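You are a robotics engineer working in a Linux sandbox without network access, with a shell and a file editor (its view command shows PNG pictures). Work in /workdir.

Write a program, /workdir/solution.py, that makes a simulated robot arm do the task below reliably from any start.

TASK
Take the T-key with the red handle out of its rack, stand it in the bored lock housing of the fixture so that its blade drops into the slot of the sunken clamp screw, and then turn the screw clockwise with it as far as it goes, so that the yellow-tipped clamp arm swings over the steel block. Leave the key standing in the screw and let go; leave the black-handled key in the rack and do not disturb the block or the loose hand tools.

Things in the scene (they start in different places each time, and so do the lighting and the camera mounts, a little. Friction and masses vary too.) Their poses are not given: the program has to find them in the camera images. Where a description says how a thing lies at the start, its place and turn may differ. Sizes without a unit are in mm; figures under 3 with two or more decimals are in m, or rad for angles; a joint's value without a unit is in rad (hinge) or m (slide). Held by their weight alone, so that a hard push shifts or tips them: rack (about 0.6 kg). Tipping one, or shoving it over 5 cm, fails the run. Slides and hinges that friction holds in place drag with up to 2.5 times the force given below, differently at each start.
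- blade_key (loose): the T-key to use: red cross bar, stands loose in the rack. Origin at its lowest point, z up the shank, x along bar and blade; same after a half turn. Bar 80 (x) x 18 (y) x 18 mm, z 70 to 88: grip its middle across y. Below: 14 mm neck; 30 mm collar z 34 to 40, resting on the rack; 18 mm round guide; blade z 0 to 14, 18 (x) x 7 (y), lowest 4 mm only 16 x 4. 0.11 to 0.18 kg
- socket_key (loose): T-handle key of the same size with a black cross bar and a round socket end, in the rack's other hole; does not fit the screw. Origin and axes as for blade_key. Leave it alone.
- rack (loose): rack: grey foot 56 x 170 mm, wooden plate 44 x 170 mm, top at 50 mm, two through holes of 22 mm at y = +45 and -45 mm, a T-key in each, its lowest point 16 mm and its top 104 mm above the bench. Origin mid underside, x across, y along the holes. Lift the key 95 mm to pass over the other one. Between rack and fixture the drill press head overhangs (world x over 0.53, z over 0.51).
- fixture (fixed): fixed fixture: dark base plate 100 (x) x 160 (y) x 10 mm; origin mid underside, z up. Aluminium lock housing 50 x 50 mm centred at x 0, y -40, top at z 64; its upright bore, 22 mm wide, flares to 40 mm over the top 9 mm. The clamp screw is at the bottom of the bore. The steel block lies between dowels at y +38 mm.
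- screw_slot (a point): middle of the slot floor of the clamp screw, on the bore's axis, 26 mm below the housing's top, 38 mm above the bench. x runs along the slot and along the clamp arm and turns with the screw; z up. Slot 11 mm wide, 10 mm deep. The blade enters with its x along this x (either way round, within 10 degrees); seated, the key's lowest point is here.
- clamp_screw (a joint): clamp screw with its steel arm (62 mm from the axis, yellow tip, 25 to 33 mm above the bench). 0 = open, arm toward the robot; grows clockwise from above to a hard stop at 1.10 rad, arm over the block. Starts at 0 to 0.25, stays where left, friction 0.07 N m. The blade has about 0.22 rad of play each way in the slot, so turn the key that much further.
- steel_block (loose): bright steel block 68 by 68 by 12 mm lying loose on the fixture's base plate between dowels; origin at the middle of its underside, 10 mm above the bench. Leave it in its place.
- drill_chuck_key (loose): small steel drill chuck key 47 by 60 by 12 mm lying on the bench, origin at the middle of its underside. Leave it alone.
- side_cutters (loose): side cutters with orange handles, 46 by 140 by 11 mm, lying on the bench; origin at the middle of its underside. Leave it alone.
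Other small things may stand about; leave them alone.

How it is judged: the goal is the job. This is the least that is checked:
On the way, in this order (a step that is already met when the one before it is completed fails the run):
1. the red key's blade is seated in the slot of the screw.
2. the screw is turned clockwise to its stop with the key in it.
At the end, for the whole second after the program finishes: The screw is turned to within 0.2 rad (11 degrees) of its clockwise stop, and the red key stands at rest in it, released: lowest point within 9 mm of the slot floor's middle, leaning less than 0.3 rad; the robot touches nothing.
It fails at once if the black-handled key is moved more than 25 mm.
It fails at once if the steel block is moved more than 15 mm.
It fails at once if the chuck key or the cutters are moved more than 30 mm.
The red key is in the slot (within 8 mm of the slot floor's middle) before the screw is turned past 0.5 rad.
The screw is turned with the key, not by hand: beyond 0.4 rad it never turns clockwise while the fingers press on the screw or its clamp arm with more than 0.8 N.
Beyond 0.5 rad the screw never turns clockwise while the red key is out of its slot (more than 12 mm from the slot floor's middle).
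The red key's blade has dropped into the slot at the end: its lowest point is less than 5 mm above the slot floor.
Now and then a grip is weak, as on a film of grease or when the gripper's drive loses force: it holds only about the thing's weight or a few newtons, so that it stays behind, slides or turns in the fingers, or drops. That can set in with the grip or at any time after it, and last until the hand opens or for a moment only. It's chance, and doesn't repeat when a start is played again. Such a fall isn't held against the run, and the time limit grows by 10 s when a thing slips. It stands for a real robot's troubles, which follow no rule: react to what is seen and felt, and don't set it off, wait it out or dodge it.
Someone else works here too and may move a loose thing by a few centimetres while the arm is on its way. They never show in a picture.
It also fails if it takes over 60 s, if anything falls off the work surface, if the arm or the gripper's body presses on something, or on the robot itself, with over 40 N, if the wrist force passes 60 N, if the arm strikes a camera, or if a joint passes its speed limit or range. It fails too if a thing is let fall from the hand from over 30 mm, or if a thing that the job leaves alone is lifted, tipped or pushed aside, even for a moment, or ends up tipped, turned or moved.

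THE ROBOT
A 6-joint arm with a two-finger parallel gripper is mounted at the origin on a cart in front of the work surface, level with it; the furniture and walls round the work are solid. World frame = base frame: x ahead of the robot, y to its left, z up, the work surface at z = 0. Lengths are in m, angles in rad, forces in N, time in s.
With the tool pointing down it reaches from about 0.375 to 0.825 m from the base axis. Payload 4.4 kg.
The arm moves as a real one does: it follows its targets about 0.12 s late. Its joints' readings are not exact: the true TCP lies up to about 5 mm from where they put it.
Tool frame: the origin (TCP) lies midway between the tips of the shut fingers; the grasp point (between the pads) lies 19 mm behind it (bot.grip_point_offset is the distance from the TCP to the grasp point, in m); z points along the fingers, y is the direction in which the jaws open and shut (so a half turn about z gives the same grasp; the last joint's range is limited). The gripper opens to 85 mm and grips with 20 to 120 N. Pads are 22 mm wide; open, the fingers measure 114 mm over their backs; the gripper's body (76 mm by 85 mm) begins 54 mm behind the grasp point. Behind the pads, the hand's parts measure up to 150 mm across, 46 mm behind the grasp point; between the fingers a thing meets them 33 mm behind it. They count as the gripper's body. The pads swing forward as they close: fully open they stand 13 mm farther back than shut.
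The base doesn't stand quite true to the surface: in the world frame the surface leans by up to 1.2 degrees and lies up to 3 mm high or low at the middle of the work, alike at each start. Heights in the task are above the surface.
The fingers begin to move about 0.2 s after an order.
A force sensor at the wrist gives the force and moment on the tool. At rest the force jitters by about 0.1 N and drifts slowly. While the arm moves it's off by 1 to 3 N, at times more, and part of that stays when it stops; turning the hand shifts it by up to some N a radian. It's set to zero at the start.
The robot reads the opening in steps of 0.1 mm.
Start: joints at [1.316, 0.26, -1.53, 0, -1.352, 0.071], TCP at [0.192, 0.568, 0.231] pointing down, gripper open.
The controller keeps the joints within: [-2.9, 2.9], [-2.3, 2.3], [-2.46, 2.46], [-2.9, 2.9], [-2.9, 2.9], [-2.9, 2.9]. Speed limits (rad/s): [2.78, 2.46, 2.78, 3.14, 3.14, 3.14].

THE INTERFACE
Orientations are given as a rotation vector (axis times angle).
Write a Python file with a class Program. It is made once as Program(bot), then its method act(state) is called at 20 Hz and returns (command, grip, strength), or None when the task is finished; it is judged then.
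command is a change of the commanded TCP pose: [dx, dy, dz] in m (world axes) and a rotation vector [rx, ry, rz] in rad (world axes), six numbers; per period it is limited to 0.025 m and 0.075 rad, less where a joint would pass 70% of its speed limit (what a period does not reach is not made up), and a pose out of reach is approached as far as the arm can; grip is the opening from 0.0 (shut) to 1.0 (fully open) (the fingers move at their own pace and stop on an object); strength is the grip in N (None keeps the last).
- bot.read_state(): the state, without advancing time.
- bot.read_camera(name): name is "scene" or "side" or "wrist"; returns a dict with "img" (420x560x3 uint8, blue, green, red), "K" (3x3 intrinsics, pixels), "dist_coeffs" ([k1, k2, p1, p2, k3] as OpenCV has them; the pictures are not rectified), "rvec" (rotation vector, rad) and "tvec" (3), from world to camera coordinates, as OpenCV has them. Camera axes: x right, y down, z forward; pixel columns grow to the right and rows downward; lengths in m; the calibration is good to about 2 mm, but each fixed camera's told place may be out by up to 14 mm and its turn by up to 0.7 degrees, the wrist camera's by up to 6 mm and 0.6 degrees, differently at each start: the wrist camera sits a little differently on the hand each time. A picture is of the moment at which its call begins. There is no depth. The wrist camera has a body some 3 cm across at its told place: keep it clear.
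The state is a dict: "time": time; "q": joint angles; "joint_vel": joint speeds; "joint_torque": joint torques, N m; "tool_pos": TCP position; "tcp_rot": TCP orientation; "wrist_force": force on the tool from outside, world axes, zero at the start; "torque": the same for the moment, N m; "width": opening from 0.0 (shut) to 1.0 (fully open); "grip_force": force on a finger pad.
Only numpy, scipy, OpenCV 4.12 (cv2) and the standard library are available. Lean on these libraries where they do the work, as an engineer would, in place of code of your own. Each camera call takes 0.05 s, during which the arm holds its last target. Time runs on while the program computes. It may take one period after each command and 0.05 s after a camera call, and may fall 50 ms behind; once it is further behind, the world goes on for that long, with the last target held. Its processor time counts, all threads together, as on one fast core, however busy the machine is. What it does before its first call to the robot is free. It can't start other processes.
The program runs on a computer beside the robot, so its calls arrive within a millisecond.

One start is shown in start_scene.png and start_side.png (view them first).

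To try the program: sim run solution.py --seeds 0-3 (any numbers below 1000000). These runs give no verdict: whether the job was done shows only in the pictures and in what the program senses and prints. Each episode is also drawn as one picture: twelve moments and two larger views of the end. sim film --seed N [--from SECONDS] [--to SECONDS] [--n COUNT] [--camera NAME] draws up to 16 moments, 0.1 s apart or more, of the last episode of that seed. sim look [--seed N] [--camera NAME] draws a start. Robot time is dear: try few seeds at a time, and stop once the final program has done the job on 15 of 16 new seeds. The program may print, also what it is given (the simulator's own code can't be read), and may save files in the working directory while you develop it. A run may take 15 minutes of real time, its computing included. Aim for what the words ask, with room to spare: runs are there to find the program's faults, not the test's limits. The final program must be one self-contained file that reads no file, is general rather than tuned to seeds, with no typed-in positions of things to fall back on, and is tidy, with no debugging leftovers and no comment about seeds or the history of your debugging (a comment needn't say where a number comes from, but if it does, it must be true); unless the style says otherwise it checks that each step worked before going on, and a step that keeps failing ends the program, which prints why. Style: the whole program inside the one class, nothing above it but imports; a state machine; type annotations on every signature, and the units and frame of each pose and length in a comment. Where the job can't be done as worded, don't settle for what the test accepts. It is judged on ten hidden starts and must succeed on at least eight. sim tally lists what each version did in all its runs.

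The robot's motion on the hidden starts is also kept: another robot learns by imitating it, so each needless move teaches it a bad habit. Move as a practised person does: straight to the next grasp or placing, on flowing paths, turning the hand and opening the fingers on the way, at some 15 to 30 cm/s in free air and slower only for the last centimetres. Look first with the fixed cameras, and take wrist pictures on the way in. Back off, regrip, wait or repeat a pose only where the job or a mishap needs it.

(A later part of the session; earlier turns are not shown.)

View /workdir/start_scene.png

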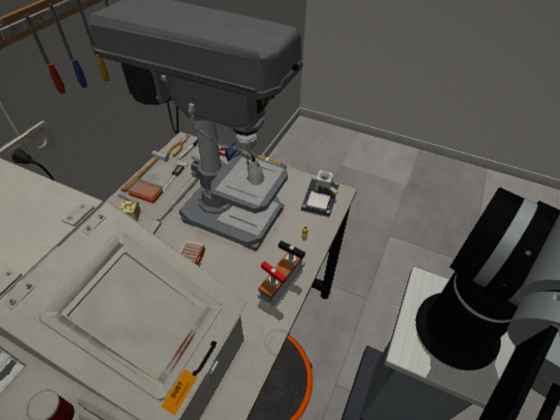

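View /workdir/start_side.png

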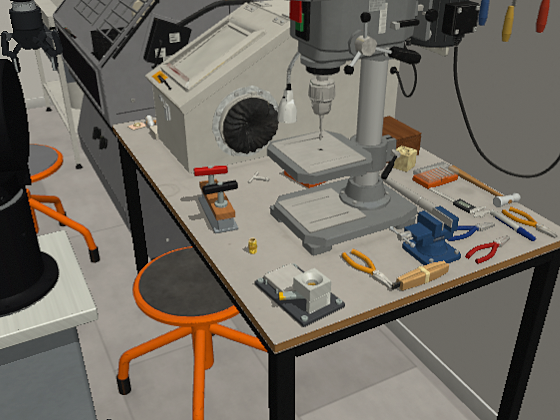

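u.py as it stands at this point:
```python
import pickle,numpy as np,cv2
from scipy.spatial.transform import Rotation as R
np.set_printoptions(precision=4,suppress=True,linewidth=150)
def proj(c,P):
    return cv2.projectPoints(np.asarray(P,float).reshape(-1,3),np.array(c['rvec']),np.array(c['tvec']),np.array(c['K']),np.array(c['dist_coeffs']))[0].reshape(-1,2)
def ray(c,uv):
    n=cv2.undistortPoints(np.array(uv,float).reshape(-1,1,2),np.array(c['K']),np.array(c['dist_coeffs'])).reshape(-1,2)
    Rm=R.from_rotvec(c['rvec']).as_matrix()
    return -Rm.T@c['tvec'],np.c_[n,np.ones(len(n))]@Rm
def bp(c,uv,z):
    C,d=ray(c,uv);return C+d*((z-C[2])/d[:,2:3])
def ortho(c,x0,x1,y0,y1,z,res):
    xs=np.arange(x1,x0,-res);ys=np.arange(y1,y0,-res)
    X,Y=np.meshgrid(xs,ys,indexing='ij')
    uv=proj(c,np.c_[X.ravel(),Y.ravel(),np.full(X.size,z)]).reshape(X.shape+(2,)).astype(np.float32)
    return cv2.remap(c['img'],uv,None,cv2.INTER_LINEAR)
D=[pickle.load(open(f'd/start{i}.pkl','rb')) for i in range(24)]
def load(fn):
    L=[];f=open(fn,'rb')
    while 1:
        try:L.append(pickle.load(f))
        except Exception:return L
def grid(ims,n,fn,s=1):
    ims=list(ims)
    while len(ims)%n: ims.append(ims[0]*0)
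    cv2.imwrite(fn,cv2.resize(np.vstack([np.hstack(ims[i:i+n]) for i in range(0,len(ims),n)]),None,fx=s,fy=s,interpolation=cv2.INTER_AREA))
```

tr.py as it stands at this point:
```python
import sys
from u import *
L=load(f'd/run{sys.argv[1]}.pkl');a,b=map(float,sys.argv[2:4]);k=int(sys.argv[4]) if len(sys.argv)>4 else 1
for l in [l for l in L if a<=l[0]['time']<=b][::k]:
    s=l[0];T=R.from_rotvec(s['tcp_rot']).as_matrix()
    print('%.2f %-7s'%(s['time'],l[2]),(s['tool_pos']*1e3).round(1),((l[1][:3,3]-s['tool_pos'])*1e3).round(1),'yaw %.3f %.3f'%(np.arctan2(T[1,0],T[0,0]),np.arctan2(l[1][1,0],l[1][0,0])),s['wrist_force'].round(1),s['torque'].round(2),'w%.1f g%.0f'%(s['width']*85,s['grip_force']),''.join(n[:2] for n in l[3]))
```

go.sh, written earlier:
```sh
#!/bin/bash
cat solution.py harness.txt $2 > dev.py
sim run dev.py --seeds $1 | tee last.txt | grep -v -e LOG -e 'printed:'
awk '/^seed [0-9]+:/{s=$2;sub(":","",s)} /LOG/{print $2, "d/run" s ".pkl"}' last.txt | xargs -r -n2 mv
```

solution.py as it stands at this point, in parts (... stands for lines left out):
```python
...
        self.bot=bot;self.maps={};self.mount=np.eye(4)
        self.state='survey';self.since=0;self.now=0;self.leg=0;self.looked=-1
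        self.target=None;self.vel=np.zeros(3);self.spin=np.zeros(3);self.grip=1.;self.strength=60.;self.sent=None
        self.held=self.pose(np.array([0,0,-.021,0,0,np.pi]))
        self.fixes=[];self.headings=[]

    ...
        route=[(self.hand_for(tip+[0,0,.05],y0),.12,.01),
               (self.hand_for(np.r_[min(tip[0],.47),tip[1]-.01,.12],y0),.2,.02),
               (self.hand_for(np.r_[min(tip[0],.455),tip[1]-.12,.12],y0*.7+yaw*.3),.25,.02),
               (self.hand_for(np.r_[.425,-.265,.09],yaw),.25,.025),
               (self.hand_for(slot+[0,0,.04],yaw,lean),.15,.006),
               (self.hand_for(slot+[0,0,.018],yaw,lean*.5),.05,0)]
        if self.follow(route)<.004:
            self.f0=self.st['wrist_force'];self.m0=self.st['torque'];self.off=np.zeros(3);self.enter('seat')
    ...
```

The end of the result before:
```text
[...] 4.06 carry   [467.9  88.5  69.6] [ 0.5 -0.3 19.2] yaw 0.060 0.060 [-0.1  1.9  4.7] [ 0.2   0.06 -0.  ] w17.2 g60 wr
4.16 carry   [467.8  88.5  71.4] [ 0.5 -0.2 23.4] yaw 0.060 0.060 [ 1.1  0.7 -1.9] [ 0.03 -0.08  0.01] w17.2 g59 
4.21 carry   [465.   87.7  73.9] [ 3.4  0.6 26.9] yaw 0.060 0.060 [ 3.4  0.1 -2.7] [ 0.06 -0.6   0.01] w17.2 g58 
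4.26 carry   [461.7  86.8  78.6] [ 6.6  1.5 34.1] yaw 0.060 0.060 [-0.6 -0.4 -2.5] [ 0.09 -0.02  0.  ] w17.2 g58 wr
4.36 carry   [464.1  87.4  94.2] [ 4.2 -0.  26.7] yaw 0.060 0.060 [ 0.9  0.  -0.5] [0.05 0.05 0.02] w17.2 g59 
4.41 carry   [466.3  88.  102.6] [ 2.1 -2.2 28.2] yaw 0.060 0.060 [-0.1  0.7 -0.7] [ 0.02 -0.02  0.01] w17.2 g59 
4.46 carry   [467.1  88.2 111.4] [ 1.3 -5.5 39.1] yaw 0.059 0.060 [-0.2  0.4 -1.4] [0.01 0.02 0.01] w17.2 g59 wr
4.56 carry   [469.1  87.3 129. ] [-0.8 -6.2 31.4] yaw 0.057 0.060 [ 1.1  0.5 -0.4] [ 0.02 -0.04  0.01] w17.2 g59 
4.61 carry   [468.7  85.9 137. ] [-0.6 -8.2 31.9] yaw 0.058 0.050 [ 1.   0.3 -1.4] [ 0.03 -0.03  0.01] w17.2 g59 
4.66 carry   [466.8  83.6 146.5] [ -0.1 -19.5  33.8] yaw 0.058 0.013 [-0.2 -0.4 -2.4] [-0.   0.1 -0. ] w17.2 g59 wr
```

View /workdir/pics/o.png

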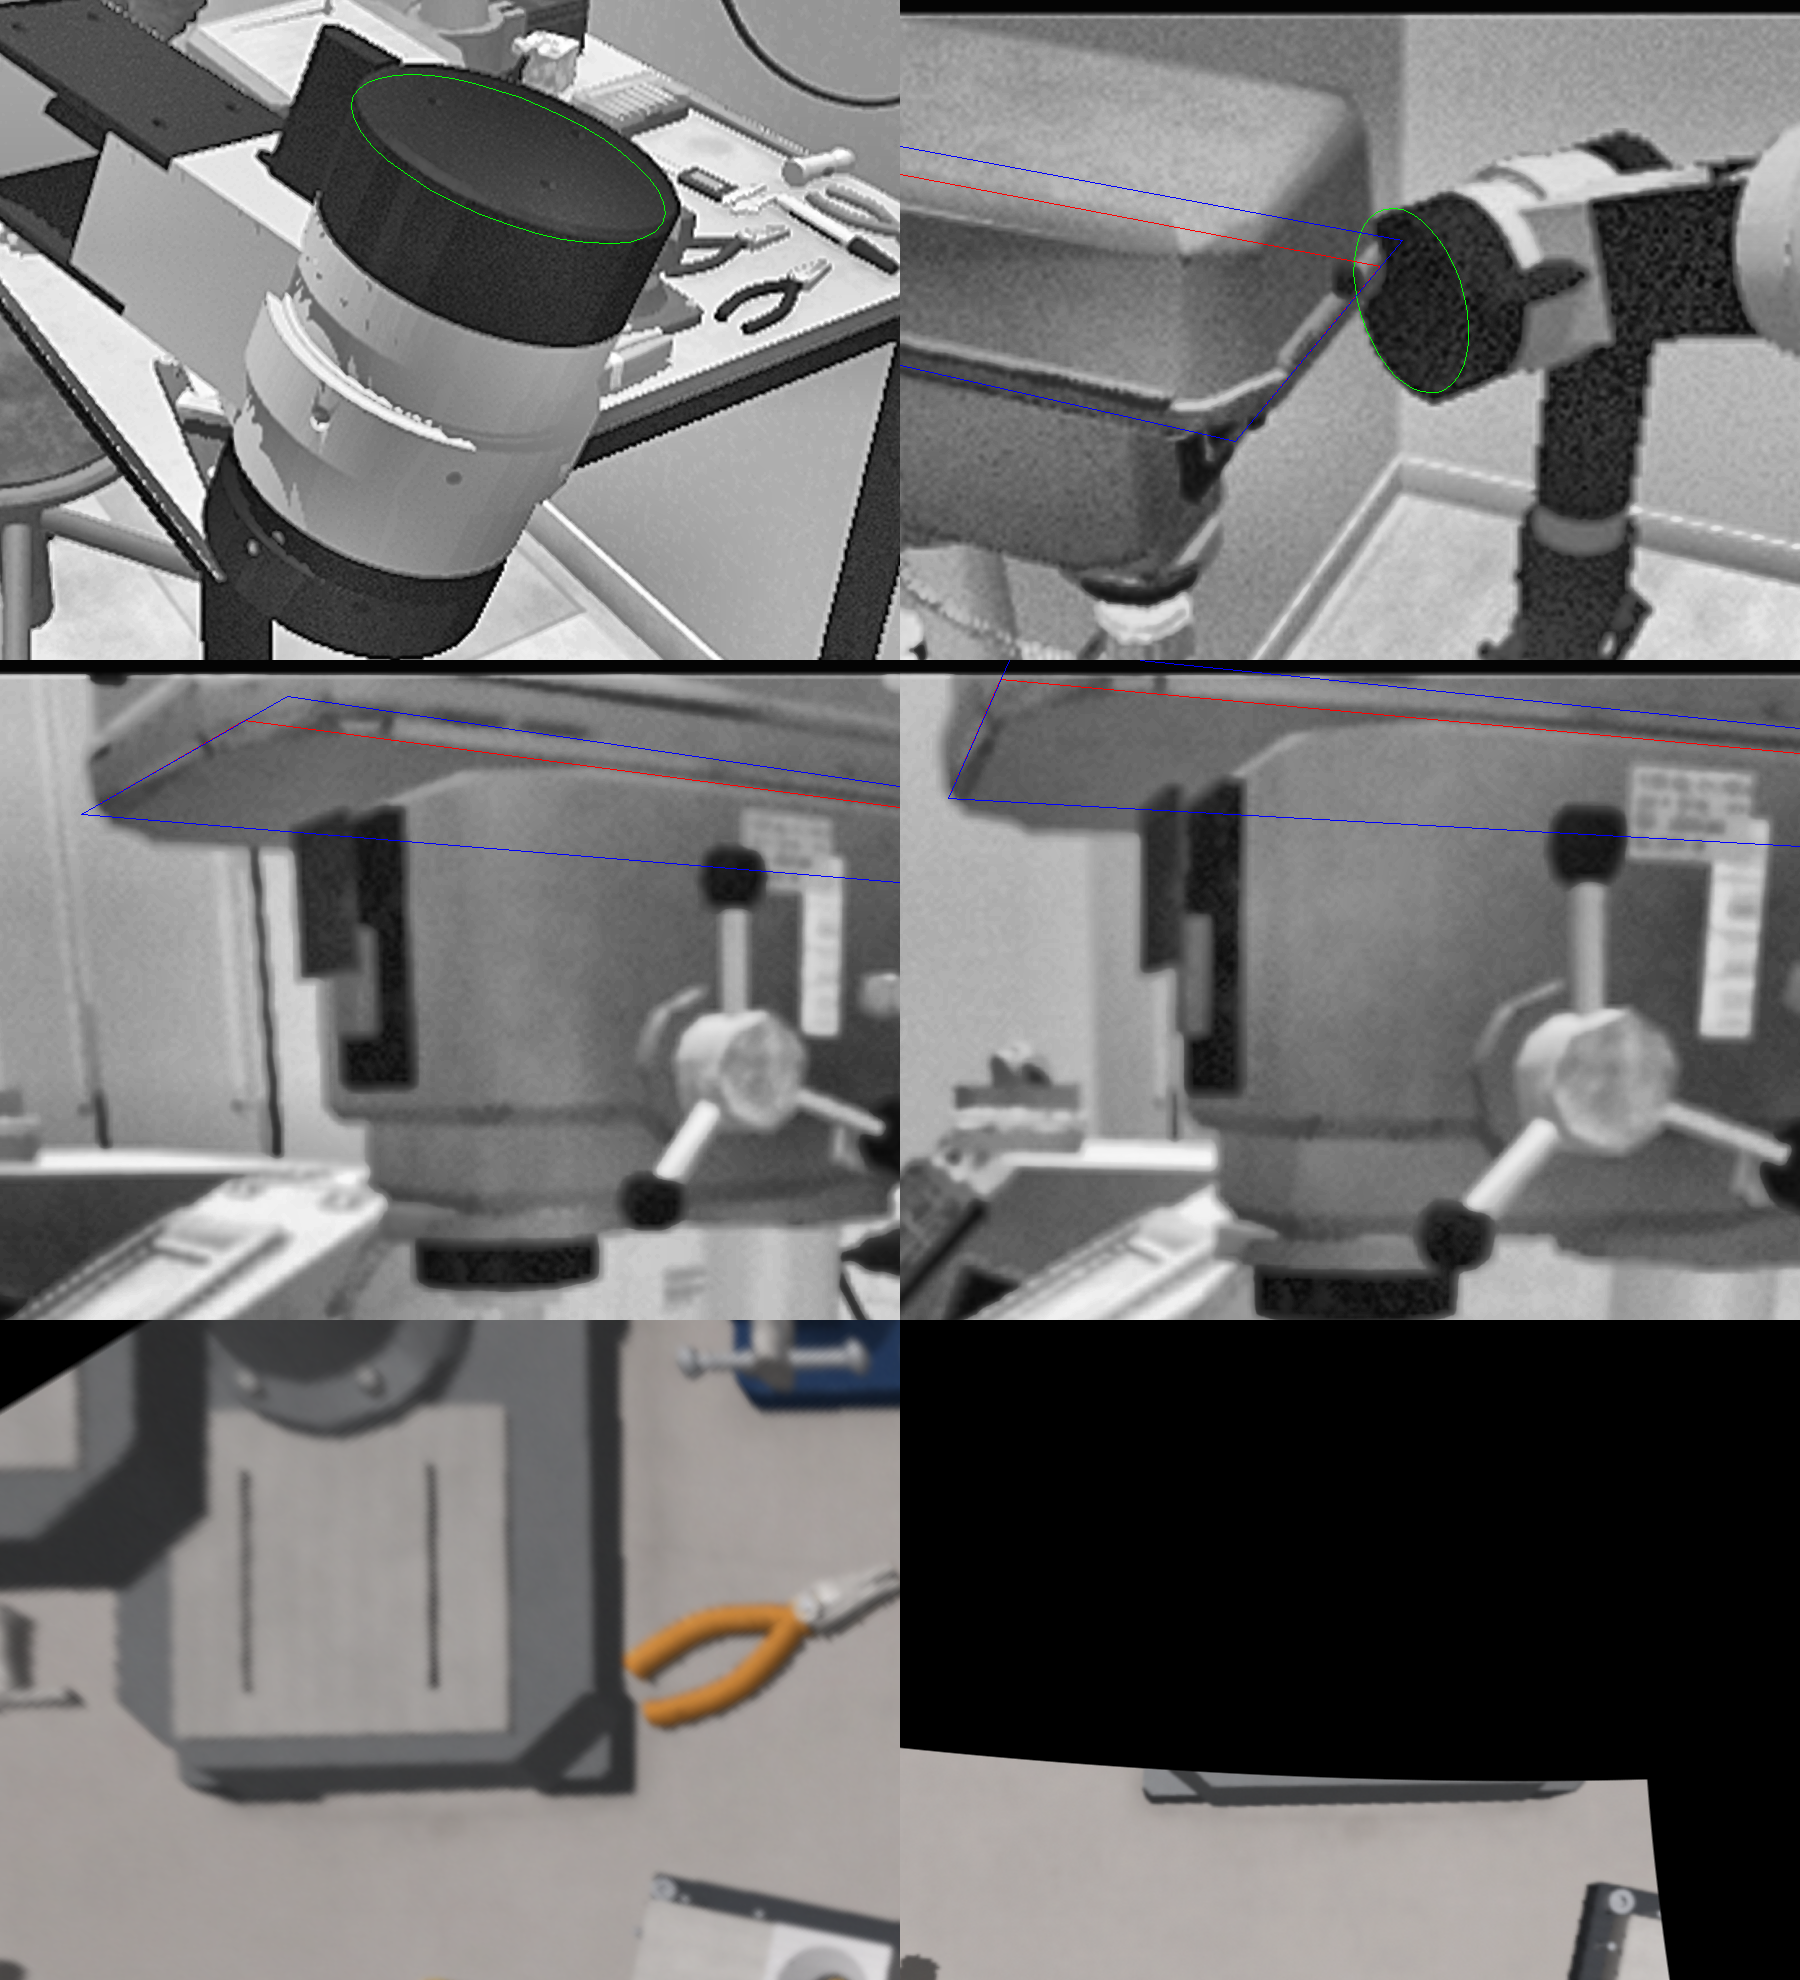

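```bash
cd /workdir; cat > j.py <<'E'
from u import *
def ik(T):
    w=T[:3,3]-T[:3,2]*.3652;q1=np.arctan2(w[1],w[0])+np.arcsin(.0427/np.hypot(*w[:2]));r=np.sqrt(w[0]**2+w[1]**2-.0427**2);h=w[2]-.3451
    a,b=.3758,.5142;e=np.arccos((r*r+h*h-a*a-b*b)/(2*a*b));q2=np.arctan2(r,h)-np.arctan2(b*np.sin(e),a+b*np.cos(e))
    return np.array([q1,q2,-e,-(np.pi-q2-e)])
L=load('d/run1.pkl')
q0=L[62][0]['q'][[0,1,2,4]]
for l in L:
    s=l[0]
    if 2.6<s['time']<5.2: print('%.2f'%s['time'],((ik(l[1])-q0)*1e3).round(1),((s['q'][[0,1,2,4]]-q0)*1e3).round(1),s['joint_torque'][[0,1,2,4]].round(1),'c' if l[3] else '')
E
python3 j.py
```

```bash
cd /workdir; sed -i 's/np.array(\[0,0,-.021,0,0,np.pi\])/np.array([0,0,-.028,0,0,np.pi])/; s/np.r_\[.425,-.265,.09\],yaw),.25,.025/np.r_[.415,-.295,.08],yaw),.25,.02/; s/radial=np.array(\[np.cos(-.48),np.sin(-.48),0\]);lean=.*/lean=np.array([0,-np.clip((slot[0]*.508+slot[1]*.861+.043)\/.21,0,.17),0])/; s/slot+\[0,0,.04\],yaw,lean),.15,.006/slot+[0,0,.035],yaw,lean),.12,.003/; s/slot+\[0,0,.018\],yaw,lean\*.5),.05/slot+[0,0,.016],yaw,lean*.6),.03/' solution.py; ./go.sh 1-2 | grep -v bars; python3 tr.py 1 6.8 14
```

```text
2.61 [  13.4 -120.8   11.7 -131.1] [  68.5 -160.5   -6.3 -152.3] [ 19.2 -26.2  71.7   6.9] 
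2.66 [   4.2 -108.7   13.4 -120.7] [  52.4 -152.2   -5.  -148.2] [-42.2  13.5  77.4   7.5] 
2.71 [  1.7 -77.7  14.  -90.3] [  35.2 -143.8   -1.9 -141.9] [-15.1  29.5  68.5   7.3] c
2.81 [  0.8 -66.7  14.5 -79.7] [   8.5 -124.9    5.7 -126.8] [24.7 33.2 55.5  8.2] 
2.86 [  0.6 -60.2  12.4 -71.2] [   3.3 -113.8    8.7 -114.5] [  6.6 110.   51.1   8.7] 
2.91 [  0.4 -46.9   8.7 -54.1] [  1.6 -99.1  10.6 -97.7] [-7.  56.5 48.8  5.9] c
3.01 [  0.2 -40.    6.9 -45.5] [  1.4 -68.   11.1 -77.3] [ -7.2 -73.4  45.7   7. ] 
3.06 [  0.1 -33.1   5.3 -37. ] [  1.4 -56.3  11.1 -68.9] [ -7.5 -49.8  33.    8. ] 
3.11 [ -0.5 -18.7   2.7 -20. ] [  1.4 -46.8  11.1 -57.5] [ -8.2 -44.9  22.    6.5] c
3.21 [ -0.7 -11.7   1.7 -11.9] [  1.4 -33.8  11.2 -41.3] [-10.4 -40.5   3.4   7.1] 
3.26 [-0.9 -6.4  0.9 -5.8] [  1.5 -29.7  10.9 -33.5] [-13.8  19.1  -5.5   7.9] 
3.31 [-1.  -3.7  0.5 -2.8] [  1.4 -24.9   9.4 -22.7] [-16.5  27.7  -4.4   6.2] 
3.36 [-1.  -2.3  0.4 -1.2] [  1.5 -19.1   7.  -14.2] [-18.9  12.2   1.    6.1] 
3.41 [-1.1 -1.7  0.3 -0.5] [  1.4 -12.8   4.3  -8.3] [-21.  -14.9   7.    6.2] 
3.46 [-1.1 -1.3  0.2 -0.1] [ 1.5 -7.2  2.1 -4.6] [-23.  -37.8  10.7   6.3] 
3.51 [-1.1 -1.2  0.2  0.1] [ 1.4 -3.   0.6 -2.5] [-25.  -49.2  11.6   6.5] 
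3.56 [-1.1 -1.1  0.2  0.2] [ 1.2 -0.6  0.  -1.3] [-21.9 -48.7  10.1   6.5] 
3.61 [-1.1 -1.   0.2  0.2] [ 0.8  0.  -0.  -0.6] [-19.9 -39.7   8.8   6.5] 
3.66 [-1.1 -1.   0.2  0.3] [ 0.3  0.   0.  -0.2] [-19.2 -44.5   8.8   6.5] 
3.71 [-1.1 -1.   0.2  0.3] [0. 0. 0. 0.] [-19.2 -48.8   8.7   6.5] 
3.76 [-1.1 -1.   0.2  0.3] [-0.2  0.  -0.   0.1] [-19.4 -52.9   8.6   6.5] 
3.81 [-1.1 -1.   0.2  0.3] [-0.3  0.   0.   0.1] [-19.6 -56.9   8.6   6.5] 
3.86 [-1.1 -1.   0.2  0.3] [-0.3 -0.   0.1  0.1] [-20.2 -60.1   8.5   6.6] c
3.96 [-1.1 -4.7  1.4 -4.6] [-0.3 -0.   0.1  0.1] [-20.2 -60.2   8.5   6.6] 
4.01 [ -1.1 -11.9   3.8 -14.3] [-0.3 -0.   0.1  0.1] [-20.2 -68.1   9.7   5.9] 
4.06 [ -1.1 -30.6  10.9 -40.1] [-0.3 -0.1  0.   0.1] [-20.2 -98.6  15.7   1.4] c
4.16 [ -1.1 -39.7  14.8 -53. ] [-0.3 -4.1 -0.  -2.9] [ -20.2 -132.9   36.1   -9.4] 
4.21 [ -1.1 -48.5  18.8 -65.9] [ -0.4  -9.3   0.  -15. ] [ -20.2 -186.7   65.6   -9.4] 
4.26 [ -1.1 -65.5  27.6 -91.6] [ -0.4 -18.5   0.8 -32.4] [ -20.2 -164.9   80.7   -6.2] c
4.36 [  -2.7  -76.9   33.5 -108.9] [ -0.3 -43.7   9.  -57.6] [-20.3 -55.2  69.2  -7.3] 
4.41 [  -6.   -90.6   40.9 -130. ] [ -0.3 -55.8  15.1 -69.9] [-23.1 -82.2  72.6  -8.7] 
4.46 [ -12.4 -116.    57.3 -171.9] [ -0.6 -67.8  22.1 -87.4] [-28.6 -87.3  66.7  -7.4] c
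4.56 [ -15.7 -127.9   66.3 -192.7] [  -3.6  -91.6   36.  -119.8] [-25.7 -45.6  58.9  -8.2] 
4.61 [ -22.4 -139.2   73.  -210.7] [  -6.1 -102.2   42.4 -138.2] [ -31.8 -119.2   81.5   -9.9] 
4.66 [ -49.8 -160.    76.2 -234.7] [  -9.8 -114.2   50.5 -164.1] [ -28.4 -108.9   78.2   -6.1] c
4.76 [ -66.8 -169.3   75.5 -243.3] [ -19.  -139.6   68.2 -200. ] [-42.6 -26.2  42.6  -6.8] 
4.81 [ -86.9 -177.5   72.4 -248.4] [ -26.8 -150.3   73.9 -213. ] [-84.1 -77.4  41.   -8.1] 
4.86 [-138.4 -188.1   56.7 -243.3] [ -41.2 -161.    76.6 -227.9] [-60.8 -69.3  40.6  -5.7] c
4.96 [-164.6 -192.    50.1 -240.7] [ -77.1 -180.5   76.9 -243.7] [-32.8  -9.6  17.   -5.2] 
5.01 [-191.1 -195.1   44.4 -238.1] [ -96.4 -187.3   76.3 -244.6] [-106.5  -38.8  -23.1   -4.6] 
5.06 [-244.8 -198.4   35.6 -232.6] [-124.  -192.9   72.2 -244.6] [-56.6 -39.1 -20.2  -1.8] c
5.16 [-271.8 -198.7   32.2 -229.4] [-180.  -200.7   57.8 -244.6] [  1.5 -31.9  16.4   3.4]
```

```text
seed 1: stopped at 15.34 s: the arm or the gripper's body pressed on something with over 40 N (arm wrist1 on drill_press_c27) (15.34 s, 0.1 s of it while the program computed)
  peaks (forces smoothed over 0.04 s; joint_speed as a share of its limit): {'wrist_N': 58.95, 'joint_speed': 0.26}
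    0.00 reach [0.1919 0.5681 0.2307] w84.9 
    3.30 close [0.4721 0.0908 0.0789] w55.2 
    3.85 carry [0.4682 0.0886 0.0633] w17.3 
      5.65 fix [ 0.5214 -0.2821  0.0395] [ 0.2404  0.0126 -0.0018] 0.5551601423487544 2.415898280297247
      5.85 fix [ 0.5214 -0.2812  0.0397] [ 0.2401  0.013  -0.0017] 0.6505576208178439 2.419363648238745
      6.05 fix [ 0.5218 -0.28    0.0403] [ 0.242   0.022  -0.0093] 0.821917808219178 2.4279950568827506
      6.25 fix [ 0.5218 -0.2796  0.0411] [ 0.2402  0.0253 -0.0112] 0.6510067114093959 2.431869695866142
      6.45 fix [ 0.5219 -0.2791  0.041 ] [ 0.2385  0.0254 -0.0215] 0.6830188679245283 2.434771172369916
      6.65 fix [ 0.5219 -0.2791  0.0408] [ 0.239   0.025  -0.0219] 0.735632183908046 2.4392536067662425
      6.85 fix [ 0.5217 -0.2793  0.0406] [ 0.2408  0.0223 -0.0226] 0.7423076923076923 None
      7.05 fix [ 0.5215 -0.2795  0.0406] [ 0.2402  0.0162 -0.0232] 0.5984555984555985 None
      7.25 fix [ 0.5214 -0.2796  0.0407] [ 0.2405  0.0148 -0.0252] 0.5346153846153846 None
      7.45 fix [ 0.5211 -0.2797  0.0409] [ 0.2417  0.0069 -0.0258] 0.5116279069767442 None
      7.65 fix [ 0.5212 -0.2798  0.0413] [ 0.2422  0.007  -0.0246] 0.4883720930232558 None
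    7.75 seat [ 0.5165 -0.2793  0.1126] w17.3 
      9.35 seat [-0.0008  0.0007  0.0001]
    9.35 turn [ 0.52  -0.279  0.092] w17.3 
      13.65 stop -0.4048417132537445
    13.65 release [ 0.524  -0.2787  0.0978] w17.3 
    14.90 leave [ 0.5239 -0.2786  0.0977] w51.1 
seed 2: ran (16.12 s, 0.17 s of it while the program computed)
  peaks (forces smoothed over 0.04 s; joint_speed as a share of its limit): {'wrist_N': 29.38, 'joint_speed': 0.25}
    0.00 reach [0.1919 0.5681 0.2307] w84.9 
    3.48 close [0.4522 0.0376 0.079 ] w55.2 
    4.03 carry [0.4482 0.0361 0.0635] w17.3 
      5.62 fix [ 0.4834 -0.3271  0.0411] [-0.1403  0.0131 -0.0187] 0.6761565836298933 2.6287481408966977
      5.83 fix [ 0.4835 -0.3257  0.0419] [-0.1402  0.0123 -0.0198] 0.7769516728624535 2.632434595469438
      6.03 fix [ 0.4836 -0.325   0.0418] [-0.14    0.0134 -0.0211] 0.7732342007434945 2.6490439023713113
      6.22 fix [ 0.4839 -0.3236  0.042 ] [-0.1394  0.0141 -0.0264] 0.7727272727272727 2.6456144880821286
      6.42 fix [ 0.4844 -0.3236  0.042 ] [-0.1378  0.0155 -0.0176] 0.7842465753424658 2.6385382965482576
      6.62 fix [ 0.4845 -0.3228  0.0422] [-0.1381  0.0126 -0.0295] 0.6506849315068494 None
      6.83 fix [ 0.484  -0.3229  0.0426] [-0.1383  0.0001 -0.0322] 0.6768060836501901 None
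      7.03 fix [ 0.4836 -0.3228  0.0428] [-0.137  -0.007  -0.0306] 0.578544061302682 None
      7.22 fix [ 0.4833 -0.3228  0.0428] [-0.1365 -0.0078 -0.0289] 0.5670498084291188 None
      7.42 fix [ 0.4833 -0.3227  0.0426] [-0.1371 -0.0078 -0.0282] 0.5517241379310345 None
    7.53 seat [ 0.4821 -0.324   0.117 ] w17.3 
      9.22 seat [ 0.0005  0.0002 -0.0011]
    9.22 turn [ 0.4836 -0.3225  0.0925] w17.3 
      12.97 stop -0.25261866814098166
    12.97 release [ 0.4865 -0.3228  0.0942] w17.3 
    14.18 leave [ 0.488  -0.3236  0.0981] w51.1 
      14.68 head 1.5759934100002422
    14.68 done [ 0.4887 -0.3241  0.1246] w51.1 
seed 1 drawn, picture: /workdir/pics/film_31_1.png
seed 2 drawn, picture: /workdir/pics/film_31_2.png
2 run
6.80 carry   [ 458.3 -286.   132. ] [21.   3.5 -3.8] yaw -0.469 -0.472 [-1.4  0.6 -2.5] [-0.    0.15  0.  ] w17.3 g58 
6.85 carry   [ 465.4 -284.8  131. ] [25.7  3.5 -3.6] yaw -0.470 -0.474 [-0.4  0.9 -2.2] [0.01 0.1  0.  ] w17.3 g58 wr
6.95 carry   [ 477.1 -282.6  128.8] [20.1  1.8 -1.9] yaw -0.471 -0.475 [-1.1  0.7 -1.1] [ 0.01  0.11 -0.01] w17.3 g58 
7.00 carry   [ 482.  -281.9  127.9] [20.4  1.6 -1.3] yaw -0.471 -0.475 [-1.3 -0.  -1.6] [-0.01  0.19  0.01] w17.3 g58 
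7.05 carry   [ 488.9 -281.2  127.3] [21.8  1.5 -1.3] yaw -0.473 -0.477 [ 0.4  0.3 -2.2] [ 0.01  0.12 -0.  ] w17.3 g58 wr
7.15 carry   [ 500.4 -280.   126.8] [12.3  0.4 -1.7] yaw -0.474 -0.477 [-0.4  1.4 -1.4] [0.01 0.11 0.03] w17.3 g58 
7.20 carry   [ 504.6 -279.7  126.5] [ 8.4  0.2 -2.9] yaw -0.475 -0.476 [-1.2  0.4 -2. ] [-0.    0.17 -0.01] w17.3 g58 
7.25 carry   [ 508.7 -279.4  126.3] [ 4.8 -0.1 -5.7] yaw -0.476 -0.476 [-0.2  0.1 -1.7] [ 0.01  0.12 -0.01] w17.3 g58 wr
7.35 carry   [ 513.3 -278.8  125.2] [ 0.5 -0.7 -6. ] yaw -0.477 -0.475 [-0.9 -0.1 -1.1] [ 0.01  0.14 -0.01] w17.3 g58 
7.40 carry   [ 514.7 -278.5  124.1] [-0.6 -1.1 -6.4] yaw -0.479 -0.475 [-0.6 -0.3 -1.1] [ 0.01  0.15 -0.  ] w17.3 g58 
7.45 carry   [ 515.9 -278.3  122.4] [-1.2 -1.3 -7.7] yaw -0.481 -0.474 [-0.3  0.7 -0.9] [0.03 0.13 0.  ] w17.3 g58 wr
7.55 carry   [ 516.8 -279.3  118.8] [-1.8 -0.4 -5.5] yaw -0.478 -0.474 [-0.6 -0.2 -1.5] [-0.    0.13 -0.01] w17.3 g58 
7.60 carry   [ 516.2 -279.1  117.1] [-1.  -0.6 -5.2] yaw -0.477 -0.473 [-0.6  0.5 -1.7] [ 0.03  0.15 -0.01] w17.3 g58 
7.65 carry   [ 515.9 -279.1  115.5] [-0.2 -0.6 -6.7] yaw -0.476 -0.472 [-0.6 -0.3 -1.4] [0.02 0.16 0.01] w17.3 g58 wr
7.75 carry   [ 516.5 -279.3  112.6] [-0.6 -0.5 -4.3] yaw -0.474 -0.472 [-0.2 -0.4 -0.8] [-0.   0.1  0. ] w17.3 g58 
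7.80 seat    [ 516.4 -279.2  111.2] [-0.1 -0.5 -3.8] yaw -0.474 -0.472 [-0.6  0.1 -0.6] [-0.01  0.09  0.  ] w17.3 g58 
7.85 seat    [ 516.3 -279.3  109.9] [ 0.6 -0.4 -3.3] yaw -0.473 -0.471 [-0.7  0.6 -1.5] [-0.01  0.12  0.01] w17.3 g58 
7.90 seat    [ 516.1 -279.2  108.8] [ 1.4 -0.5 -3. ] yaw -0.473 -0.471 [-0.5  0.1 -1.4] [-0.    0.11 -0.  ] w17.3 g58 
7.95 seat    [ 515.9 -279.2  108.1] [ 2.1 -0.5 -3.2] yaw -0.473 -0.471 [ 1.5 -0.3 -0.8] [-0.1  -0.28 -0.02] w17.3 g58 
8.00 seat    [ 516.5 -279.3  107.8] [ 2.  -0.4 -3.7] yaw -0.472 -0.470 [ 0.2  0.  -0.7] [-0.06 -0.08 -0.  ] w17.3 g58 
8.05 seat    [ 517.4 -279.4  107.5] [ 1.6 -0.3 -4.2] yaw -0.472 -0.470 [-1.   0.7 -1.5] [-0.   0.1 -0. ] w17.3 g58 
8.10 seat    [ 518.6 -279.6  106.8] [ 1.  -0.2 -4.5] yaw -0.471 -0.470 [-0.7  0.4 -0.8] [-0.    0.06 -0.01] w17.3 g58 
8.15 seat    [ 519.5 -279.6  105.7] [ 0.6 -0.1 -4.2] yaw -0.470 -0.470 [ 0.1  0.  -0.9] [-0.01  0.05  0.01] w17.3 g58 
8.20 seat    [ 520.  -279.6  104.3] [ 0.1 -0.1 -3.3] yaw -0.470 -0.470 [-0.2  1.  -1.6] [0.   0.04 0.01] w17.3 g58 
8.25 seat    [ 520.3 -279.4  102.8] [-0.1 -0.3 -2.2] yaw -0.470 -0.470 [-1.2  0.7 -1.5] [ 0.03  0.04 -0.01] w17.3 g58 
8.30 seat    [ 520.9 -279.4  101.1] [-0.7 -0.3 -1.1] yaw -0.469 -0.470 [-0.7  0.6 -0.7] [-0.01  0.02 -0.  ] w17.3 g58 
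8.35 seat    [ 521.6 -279.3   99.4] [-1.3 -0.4  0.1] yaw -0.469 -0.470 [-0.2  0.1 -1.5] [ 0.01 -0.01 -0.01] w17.3 g58 
8.40 seat    [ 521.2 -279.1   98. ] [-1.  -0.6  1. ] yaw -0.469 -0.470 [-0.2  0.3 -1.7] [ 0.01  0.03 -0.01] w17.3 g58 
8.45 seat    [ 521.  -279.2   97.8] [-0.7 -0.5  0.7] yaw -0.469 -0.470 [-0.1  0.4 -1. ] [0.01 0.01 0.01] w17.3 g58 
8.50 seat    [ 520.9 -279.3   97.8] [-0.6 -0.4  0.2] yaw -0.469 -0.470 [-0.3  0.3 -1.1] [-0.01  0.01 -0.  ] w17.3 g58 
8.55 seat    [ 520.9 -279.4   97.8] [-0.5 -0.3 -0.3] yaw -0.470 -0.470 [-0.5  0.4 -1.2] [ 0.01  0.02 -0.01] w17.3 g58 
8.60 seat    [ 520.9 -279.5   97.9] [-0.5 -0.2 -0.8] yaw -0.470 -0.470 [-0.6  0.5 -1.4] [0.01 0.02 0.  ] w17.3 g58 
8.65 seat    [ 520.8 -279.6   97.9] [-0.4 -0.1 -1.3] yaw -0.470 -0.470 [-0.6  0.4 -1.3] [-0.01  0.03  0.  ] w17.3 g58 
8.70 seat    [ 520.8 -279.6   97.9] [-0.4 -0.1 -1.9] yaw -0.470 -0.470 [-0.6  0.3 -1.4] [-0.    0.03 -0.  ] w17.3 g58 
8.75 seat    [ 520.8 -279.7   97.9] [-0.3 -0.  -2.4] yaw -0.470 -0.470 [-0.5  0.4 -1.3] [ 0.01  0.01 -0.01] w17.3 g58 
8.80 seat    [ 520.8 -279.8   97.9] [-0.3  0.1 -2.9] yaw -0.470 -0.470 [-0.6  0.4 -1.5] [ 0.    0.03 -0.01] w17.3 g58 
8.85 seat    [ 520.7 -279.9   97.9] [-0.2  0.2 -3.4] yaw -0.471 -0.470 [-0.6  0.4 -1.3] [0.   0.02 0.01] w17.3 g58 
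8.90 seat    [ 520.7 -280.    97.9] [-0.1  0.3 -3.9] yaw -0.471 -0.470 [-0.7  0.4 -1.2] [ 0.02  0.02 -0.  ] w17.3 g58 
8.95 seat    [ 520.7 -280.    98. ] [-0.1  0.3 -4.4] yaw -0.471 -0.470 [-0.8  0.2 -1.4] [-0.01  0.03 -0.  ] w17.3 g58 
9.00 seat    [ 520.7 -279.9   98. ] [-0.1  0.2 -4.9] yaw -0.471 -0.470 [-0.7  0.3 -1.3] [ 0.    0.01 -0.01] w17.3 g58 
9.05 seat    [ 520.8 -279.8   98. ] [-0.2  0.1 -5.4] yaw -0.470 -0.470 [-0.4  0.4 -1.4] [-0.01  0.02 -0.01] w17.3 g58 
9.10 seat    [ 520.9 -279.6   97.8] [-0.2 -0.1 -5.8] yaw -0.470 -0.470 [-0.5  0.1 -1.3] [0.01 0.02 0.  ] w17.3 g58 
9.15 seat    [ 520.7 -279.4   97.2] [-0.  -0.4 -5.7] yaw -0.470 -0.470 [-0.4  0.1 -0.8] [0.   0.01 0.  ] w17.3 g58 
9.20 seat    [ 520.4 -279.2   96.2] [ 0.3 -0.6 -5.2] yaw -0.470 -0.470 [-0.7  0.6 -0.7] [0.02 0.07 0.02] w17.3 g58 
9.25 seat    [ 520.5 -279.2   94.9] [ 0.2 -0.5 -4.4] yaw -0.470 -0.470 [ 0.1  0.4 -1.1] [-0.    0.01 -0.01] w17.3 g58 
9.30 seat    [ 520.3 -279.1   93.4] [ 0.5 -0.6 -3.4] yaw -0.470 -0.470 [-0.2  0.9 -1.3] [0.01 0.03 0.  ] w17.3 g58 
9.35 seat    [ 520. -279.   92.] [ 0.8 -0.7  0. ] yaw -0.470 -0.470 [-1.2  1.4 21.7] [ 0.15 -0.06  0.03] w17.3 g61 
9.40 turn    [ 519.9 -279.3   91.5] [ 0.9 -0.3  1.3] yaw -0.469 -0.510 [-0.8  5.9 72. ] [ 1.13 -0.3   0.03] w17.3 g67 wr
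9.50 turn    [ 520.6 -279.5   91.8] [ 0.2 -0.1  1.3] yaw -0.469 -0.550 [-3.3  5.2 39.9] [1.11 0.58 0.01] w17.3 g63 
9.55 turn    [ 520.6 -279.5   91.8] [ 0.1 -0.1  1.7] yaw -0.484 -0.590 [-2.3  3.6 40.2] [0.56 0.39 0.04] w17.3 g63 
9.60 turn    [ 520.6 -279.5   91.8] [ 0.1 -0.   2.1] yaw -0.513 -0.630 [-1.1  1.8 39. ] [ 0.11 -0.01  0.03] w17.3 g63 
9.65 turn    [ 520.7 -279.4   91.8] [ 0.  -0.1  2.5] yaw -0.548 -0.670 [-0.1  0.5 38.5] [ 0.01 -0.17  0.04] w17.3 g63 
9.70 turn    [ 520.7 -279.4   91.8] [-0.  -0.1  2.8] yaw -0.586 -0.710 [ 0.6  1.5 38.4] [ 0.13 -0.27  0.02] w17.3 g63 
9.75 turn    [ 520.7 -279.5   91.8] [0.  0.1 3.1] yaw -0.625 -0.750 [-0.2  1.4 36. ] [ 0.09 -0.24  0.02] w17.3 g63 
9.80 turn    [ 520.7 -279.6   91.9] [0.  0.1 3.5] yaw -0.664 -0.790 [ 0.3  1.2 35.1] [ 0.25 -0.35  0.03] w17.3 g63 
9.85 turn    [ 520.8 -279.4   91.9] [-0.  -0.   3.8] yaw -0.704 -0.830 [ 1.3  2.5 34.3] [ 0.45 -0.57  0.06] w17.3 g63 
9.90 turn    [ 520.9 -279.3   91.9] [-0.1 -0.2  4.1] yaw -0.744 -0.870 [ 1.7  3.5 33.5] [ 0.66 -0.72  0.08] w17.3 g63 wr
10.00 turn    [ 521.  -279.    91.9] [-0.2 -0.4  4.4] yaw -0.809 -0.910 [ 1.2  3.  33.6] [ 0.47 -0.46  0.19] w17.3 g63 
10.05 turn    [ 521.  -279.    91.9] [-0.2 -0.4  4.8] yaw -0.835 -0.950 [ 2.7  3.9 33.3] [ 0.65 -0.63  0.19] w17.3 g62 
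10.10 turn    [ 521.  -279.    91.9] [-0.2 -0.3  5. ] yaw -0.869 -0.990 [ 3.4  4.4 31. ] [ 0.82 -0.86  0.21] w17.3 g62 
10.15 turn    [ 521.1 -278.9   91.9] [-0.2 -0.3  5.3] yaw -0.906 -1.030 [ 3.1  3.9 31. ] [ 0.72 -0.88  0.2 ] w17.3 g62 
10.20 turn    [ 521.1 -278.9   92. ] [-0.2 -0.3  5.5] yaw -0.945 -1.070 [ 3.3  3.8 23.7] [ 0.65 -0.88  0.21] w17.3 g61 
10.25 turn    [ 521.2 -278.8   92.1] [-0.3 -0.4  5.5] yaw -0.984 -1.110 [ 2.8  3.1 15. ] [ 0.55 -0.8   0.19] w17.3 g60 
10.30 turn    [ 521.  -278.5   92.2] [-0.  -0.6  5.5] yaw -1.024 -1.150 [ 5.5  2.5 10. ] [ 0.58 -1.18  0.21] w17.3 g60 
10.35 turn    [ 520.9 -278.3   92.2] [ 0.1 -0.8  5.6] yaw -1.064 -1.190 [5.5 2.3 8.7] [ 0.49 -1.37  0.21] w17.3 g59 
10.40 turn    [ 521.  -278.3   92.2] [ 0.1 -0.8  5.6] yaw -1.104 -1.230 [6.3 2.4 6.9] [ 0.44 -1.55  0.22] w17.3 g59 wr
10.50 turn    [ 521.1 -278.1   92.2] [ 0.1 -0.9  5.6] yaw -1.169 -1.270 [7.8 2.2 5.1] [ 0.31 -1.81  0.23] w17.3 g59 
10.55 turn    [ 521.1 -278.1   92.2] [ 0.2 -0.9  5.6] yaw -1.195 -1.310 [7.6 1.5 3.9] [ 0.31 -1.94  0.22] w17.3 g59 
10.60 turn    [ 521.1 -278.1   92.2] [ 0.2 -0.9  5.6] yaw -1.229 -1.346 [9.3 1.9 3.1] [ 0.28 -2.09  0.21] w17.3 g59 
10.65 turn    [ 521.2 -278.    92.2] [ 0.3 -1.   5.6] yaw -1.266 -1.376 [9.2 1.4 2.2] [ 0.21 -2.26  0.22] w17.3 g59 
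10.70 turn    [ 521.2 -278.    92.3] [ 0.3 -1.   5.6] yaw -1.303 -1.402 [9.5 1.1 2.3] [ 0.18 -2.38  0.22] w17.3 g59 
10.75 turn    [ 521.3 -277.9   92.3] [ 0.3 -1.   5.6] yaw -1.338 -1.424 [10.2  1.3  1.2] [ 0.14 -2.49  0.23] w17.3 g59 
10.80 turn    [ 521.3 -277.9   92.3] [ 0.4 -1.1  5.6] yaw -1.368 -1.443 [10.   1.7  1.4] [ 0.12 -2.53  0.23] w17.3 g59 
10.85 turn    [ 521.4 -277.8   92.3] [ 0.5 -1.1  5.6] yaw -1.395 -1.459 [10.3  1.6  1.2] [ 0.06 -2.6   0.23] w17.3 g59 
10.90 turn    [ 521.4 -277.8   92.3] [ 0.5 -1.1  5.6] yaw -1.417 -1.472 [10.9  0.7 -0.6] [-0.03 -2.62  0.25] w17.3 g59 wr
11.00 turn    [ 521.7 -277.8   92.6] [ 0.4 -1.1  5.2] yaw -1.449 -1.484 [ 9.7 -0.2 -6.5] [-0.09 -2.38  0.24] w17.3 g59 
11.05 turn    [ 521.7 -277.8   92.7] [ 0.5 -1.1  5. ] yaw -1.459 -1.494 [ 9.1 -0.2 -6.8] [-0.15 -2.29  0.24] w17.3 g59 
11.10 turn    [ 521.7 -277.8   92.8] [ 0.5 -1.1  4.8] yaw -1.470 -1.504 [ 8.9  0.  -6.4] [-0.1  -2.21  0.23] w17.3 g59 
11.15 turn    [ 521.8 -277.8   92.9] [ 0.5 -1.1  4.6] yaw -1.481 -1.514 [ 8.8 -0.3 -7.4] [-0.13 -2.12  0.25] w17.3 g59 
11.20 turn    [ 521.9 -277.9   93. ] [ 0.5 -1.   4.5] yaw -1.491 -1.524 [ 8.1 -0.2 -6.3] [-0.12 -2.01  0.23] w17.3 g59 
11.25 turn    [ 522.  -277.9   93.1] [ 0.5 -1.   4.3] yaw -1.502 -1.534 [ 7.9 -0.3 -6.7] [-0.13 -1.92  0.22] w17.3 g59 
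11.30 turn    [ 522.1 -277.9   93.2] [ 0.5 -1.   4.1] yaw -1.512 -1.544 [ 7.2 -0.2 -6.7] [-0.14 -1.82  0.21] w17.3 g59 
11.35 turn    [ 522.1 -277.9   93.3] [ 0.5 -1.   4. ] yaw -1.522 -1.554 [ 7.3  0.1 -6.5] [-0.13 -1.73  0.23] w17.3 g59 
11.40 turn    [ 522.2 -277.9   93.4] [ 0.5 -1.   3.8] yaw -1.532 -1.564 [ 6.9 -0.3 -6.6] [-0.13 -1.65  0.2 ] w17.3 g59 wr
11.50 turn    [ 522.3 -278.    93.5] [ 0.4 -0.9  3.6] yaw -1.548 -1.574 [ 6.2 -0.4 -6.7] [-0.12 -1.5   0.22] w17.3 g59 
11.55 turn    [ 522.4 -278.    93.5] [ 0.5 -0.9  3.5] yaw -1.555 -1.584 [ 5.9 -0.4 -6. ] [-0.11 -1.45  0.22] w17.3 g59 
11.60 turn    [ 522.4 -278.    93.6] [ 0.5 -0.9  3.4] yaw -1.563 -1.594 [ 5.4 -0.  -6.5] [-0.11 -1.39  0.21] w17.3 g59 
11.65 turn    [ 522.5 -278.    93.6] [ 0.5 -0.9  3.2] yaw -1.572 -1.604 [ 5.3 -0.4 -6.2] [-0.1  -1.34  0.21] w17.3 g59 
11.70 turn    [ 522.5 -278.    93.7] [ 0.5 -0.9  3.1] yaw -1.582 -1.614 [ 4.8 -0.2 -6.6] [-0.07 -1.27  0.2 ] w17.3 g59 
11.75 turn    [ 522.6 -278.    93.8] [ 0.4 -0.8  3. ] yaw -1.592 -1.624 [ 4.8 -0.1 -6.4] [-0.08 -1.2   0.19] w17.3 g59 
11.80 turn    [ 522.7 -278.1   93.8] [ 0.4 -0.8  2.8] yaw -1.602 -1.634 [ 4.4  0.1 -6.2] [-0.09 -1.13  0.19] w17.3 g59 
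11.85 turn    [ 522.7 -278.    93.9] [ 0.5 -0.8  2.7] yaw -1.612 -1.644 [ 5.  -0.6 -6.5] [-0.14 -1.39  0.19] w17.3 g59 
11.90 turn    [ 522.8 -278.1   94.1] [ 0.4 -0.8  2.4] yaw -1.622 -1.654 [ 4.4 -0.  -6.3] [-0.12 -1.14  0.18] w17.3 g59 wr
12.00 turn    [ 522.8 -278.1   94.5] [ 0.4 -0.8  1.9] yaw -1.638 -1.664 [ 4.7 -0.4 -6.5] [-0.08 -1.1   0.18] w17.3 g59 
12.05 turn    [ 522.9 -278.1   94.8] [ 0.4 -0.7  1.6] yaw -1.645 -1.674 [ 4.9 -0.1 -6.4] [-0.05 -1.15  0.16] w17.3 g59 
12.10 turn    [ 522.9 -278.2   95.1] [ 0.4 -0.7  1.2] yaw -1.654 -1.684 [ 5.1  0.3 -6.9] [-0.04 -1.17  0.18] w17.3 g59 
12.15 turn    [ 523.  -278.2   95.5] [ 0.4 -0.7  0.7] yaw -1.663 -1.694 [ 4.   0.5 -6.6] [ 0.03 -1.01  0.18] w17.3 g59 
12.20 turn    [ 523.1 -278.3   95.9] [ 0.3 -0.6  0.2] yaw -1.673 -1.704 [ 3.   1.2 -5.8] [ 0.15 -0.77  0.16] w17.3 g59 
12.25 turn    [ 523.2 -278.3   96.2] [ 0.2 -0.5 -0.2] yaw -1.683 -1.714 [ 1.9  1.6 -5.6] [ 0.22 -0.52  0.15] w17.3 g59 
12.30 turn    [ 523.3 -278.4   96.5] [ 0.1 -0.4 -0.5] yaw -1.693 -1.724 [ 1.3  1.7 -4.6] [ 0.28 -0.34  0.14] w17.3 g59 
12.35 turn    [ 523.4 -278.4   96.6] [ 0.1 -0.3 -0.7] yaw -1.703 -1.734 [ 1.1  1.6 -3.1] [ 0.33 -0.27  0.14] w17.3 g59 
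12.40 turn    [ 523.5 -278.5   96.6] [ 0.  -0.3 -0.7] yaw -1.713 -1.744 [0.7 1.8 0.2] [ 0.38 -0.23  0.16] w17.3 g60 wr
12.50 turn    [ 523.6 -278.5   96.5] [-0.1 -0.2 -0.6] yaw -1.729 -1.754 [-0.1  2.4  2.8] [ 0.42 -0.12  0.15] w17.3 g60 
12.55 turn    [ 523.6 -278.5   96.5] [-0.1 -0.2 -0.5] yaw -1.736 -1.764 [0.3 2.4 2.9] [ 0.41 -0.09  0.16] w17.3 g60 
12.60 turn    [ 523.6 -278.5   96.5] [-0.2 -0.2 -0.5] yaw -1.744 -1.774 [0.2 2.5 2.6] [ 0.38 -0.15  0.15] w17.3 g60 
12.65 turn    [ 523.6 -278.5   96.5] [-0.2 -0.1 -0.5] yaw -1.754 -1.784 [0.5 2.3 2.2] [ 0.34 -0.2   0.15] w17.3 g60 
12.70 turn    [ 523.7 -278.5   96.5] [-0.2 -0.1 -0.5] yaw -1.763 -1.794 [0.5 2.  2.3] [ 0.29 -0.28  0.16] w17.3 g60 
12.75 turn    [ 523.7 -278.5   96.5] [-0.2 -0.2 -0.5] yaw -1.773 -1.804 [0.6 1.5 2. ] [ 0.23 -0.34  0.15] w17.3 g60 
12.80 turn    [ 523.7 -278.4   96.5] [-0.1 -0.2 -0.5] yaw -1.783 -1.814 [1.2 1.4 1.4] [ 0.19 -0.4   0.15] w17.3 g60 
12.85 turn    [ 523.7 -278.4   96.5] [-0.1 -0.2 -0.5] yaw -1.793 -1.824 [1.8 1.4 1.2] [ 0.12 -0.46  0.17] w17.3 g60 
12.90 turn    [ 523.7 -278.4   96.5] [-0.1 -0.2 -0.5] yaw -1.803 -1.834 [2.5 1.2 0.8] [ 0.1  -0.52  0.18] w17.3 g60 wr
13.00 turn    [ 523.6 -278.3   96.5] [-0.  -0.2 -0.5] yaw -1.819 -1.844 [2.4 0.3 0.6] [ 0.04 -0.62  0.21] w17.3 g60 
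13.05 turn    [ 523.6 -278.3   96.5] [ 0.  -0.2 -0.5] yaw -1.826 -1.854 [2.4 0.6 0.6] [-0.   -0.65  0.21] w17.3 g60 
13.10 turn    [ 523.6 -278.3   96.5] [ 0.  -0.3 -0.5] yaw -1.834 -1.864 [2.6 0.7 0.4] [-0.01 -0.72  0.22] w17.3 g60 
13.15 turn    [ 523.6 -278.2   96.5] [ 0.1 -0.3 -0.5] yaw -1.843 -1.874 [2.8 0.4 0.5] [-0.04 -0.75  0.24] w17.3 g60 
13.20 turn    [ 523.7 -278.3   96.6] [ 0.  -0.2 -0.6] yaw -1.854 -1.884 [ 3.3 -0.   4.6] [-0.1  -0.92  0.07] w17.3 g60 
13.25 turn    [ 524.1 -278.4   96.9] [-0.3 -0.1 -0.9] yaw -1.863 -1.894 [1.6 1.9 3.7] [ 0.22 -0.31  0.08] w17.3 g60 
13.30 turn    [ 524.1 -278.4   97.3] [-0.4 -0.  -1.2] yaw -1.874 -1.904 [-1.5  0.4  6.8] [-0.17  0.36 -0.01] w17.3 g61 
13.35 turn    [ 524.1 -278.5   97.5] [-0.4 -0.  -1.3] yaw -1.884 -1.914 [-1.8 -0.5 11.3] [-0.32  0.48  0.02] w17.3 g61 
13.40 turn    [ 524.2 -278.5   97.6] [-0.5  0.  -1.3] yaw -1.894 -1.924 [-2.4 -0.5 11.7] [-0.31  0.57  0.02] w17.3 g61 wr
13.50 turn    [ 524.2 -278.5   97.7] [-0.5  0.  -1.3] yaw -1.910 -1.934 [-2.1  0.4 12.2] [-0.25  0.49  0.04] w17.3 g61 
13.55 turn    [ 524.1 -278.7   97.8] [-0.5  0.3 -1.3] yaw -1.916 -1.944 [-1.2  1.2 11.4] [-0.    0.3   0.06] w17.3 g61 
13.60 turn    [ 524.  -278.7   97.8] [-0.4  0.3 -1.2] yaw -1.924 -1.954 [-0.9  0.6 11.6] [-0.02  0.22  0.07] w17.3 g61 
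13.65 turn    [ 524.  -278.7   97.8] [-0.4  0.3 -1.2] yaw -1.934 -1.954 [-0.3  0.7 11.9] [-0.06  0.12  0.08] w17.3 g61 
13.70 release [ 524.  -278.7   97.8] [-0.3  0.3 -1.2] yaw -1.943 -1.954 [-0.3  0.6 12. ] [-0.11  0.05  0.09] w17.3 g61 
13.75 release [ 523.9 -278.7   97.8] [-0.3  0.3 -1.2] yaw -1.949 -1.954 [ 0.1  0.7 12.6] [-0.12 -0.01  0.08] w17.3 g61 
13.80 release [ 523.9 -278.7   97.8] [-0.3  0.2 -1.2] yaw -1.952 -1.954 [ 0.2  0.6 12.6] [-0.12 -0.03  0.1 ] w17.3 g61 
13.85 release [ 523.9 -278.7   97.8] [-0.3  0.2 -1.2] yaw -1.954 -1.954 [ 0.2  0.9 12.7] [-0.12 -0.02  0.09] w17.3 g61 
13.90 release [ 523.9 -278.7   97.8] [-0.3  0.2 -1.2] yaw -1.954 -1.954 [ 0.2  0.9 12.8] [-0.12 -0.03  0.09] w17.3 g61 
13.95 release [ 523.9 -278.7   97.8] [-0.3  0.2 -1.2] yaw -1.954 -1.954 [ 0.1  0.8 12.8] [-0.13 -0.03  0.09] w17.3 g61 
14.00 release [ 523.9 -278.7   97.8] [-0.3  0.2 -1.2] yaw -1.954 -1.954 [ 0.2  0.9 12.8] [-0.1  -0.04  0.09] w17.3 g61
```

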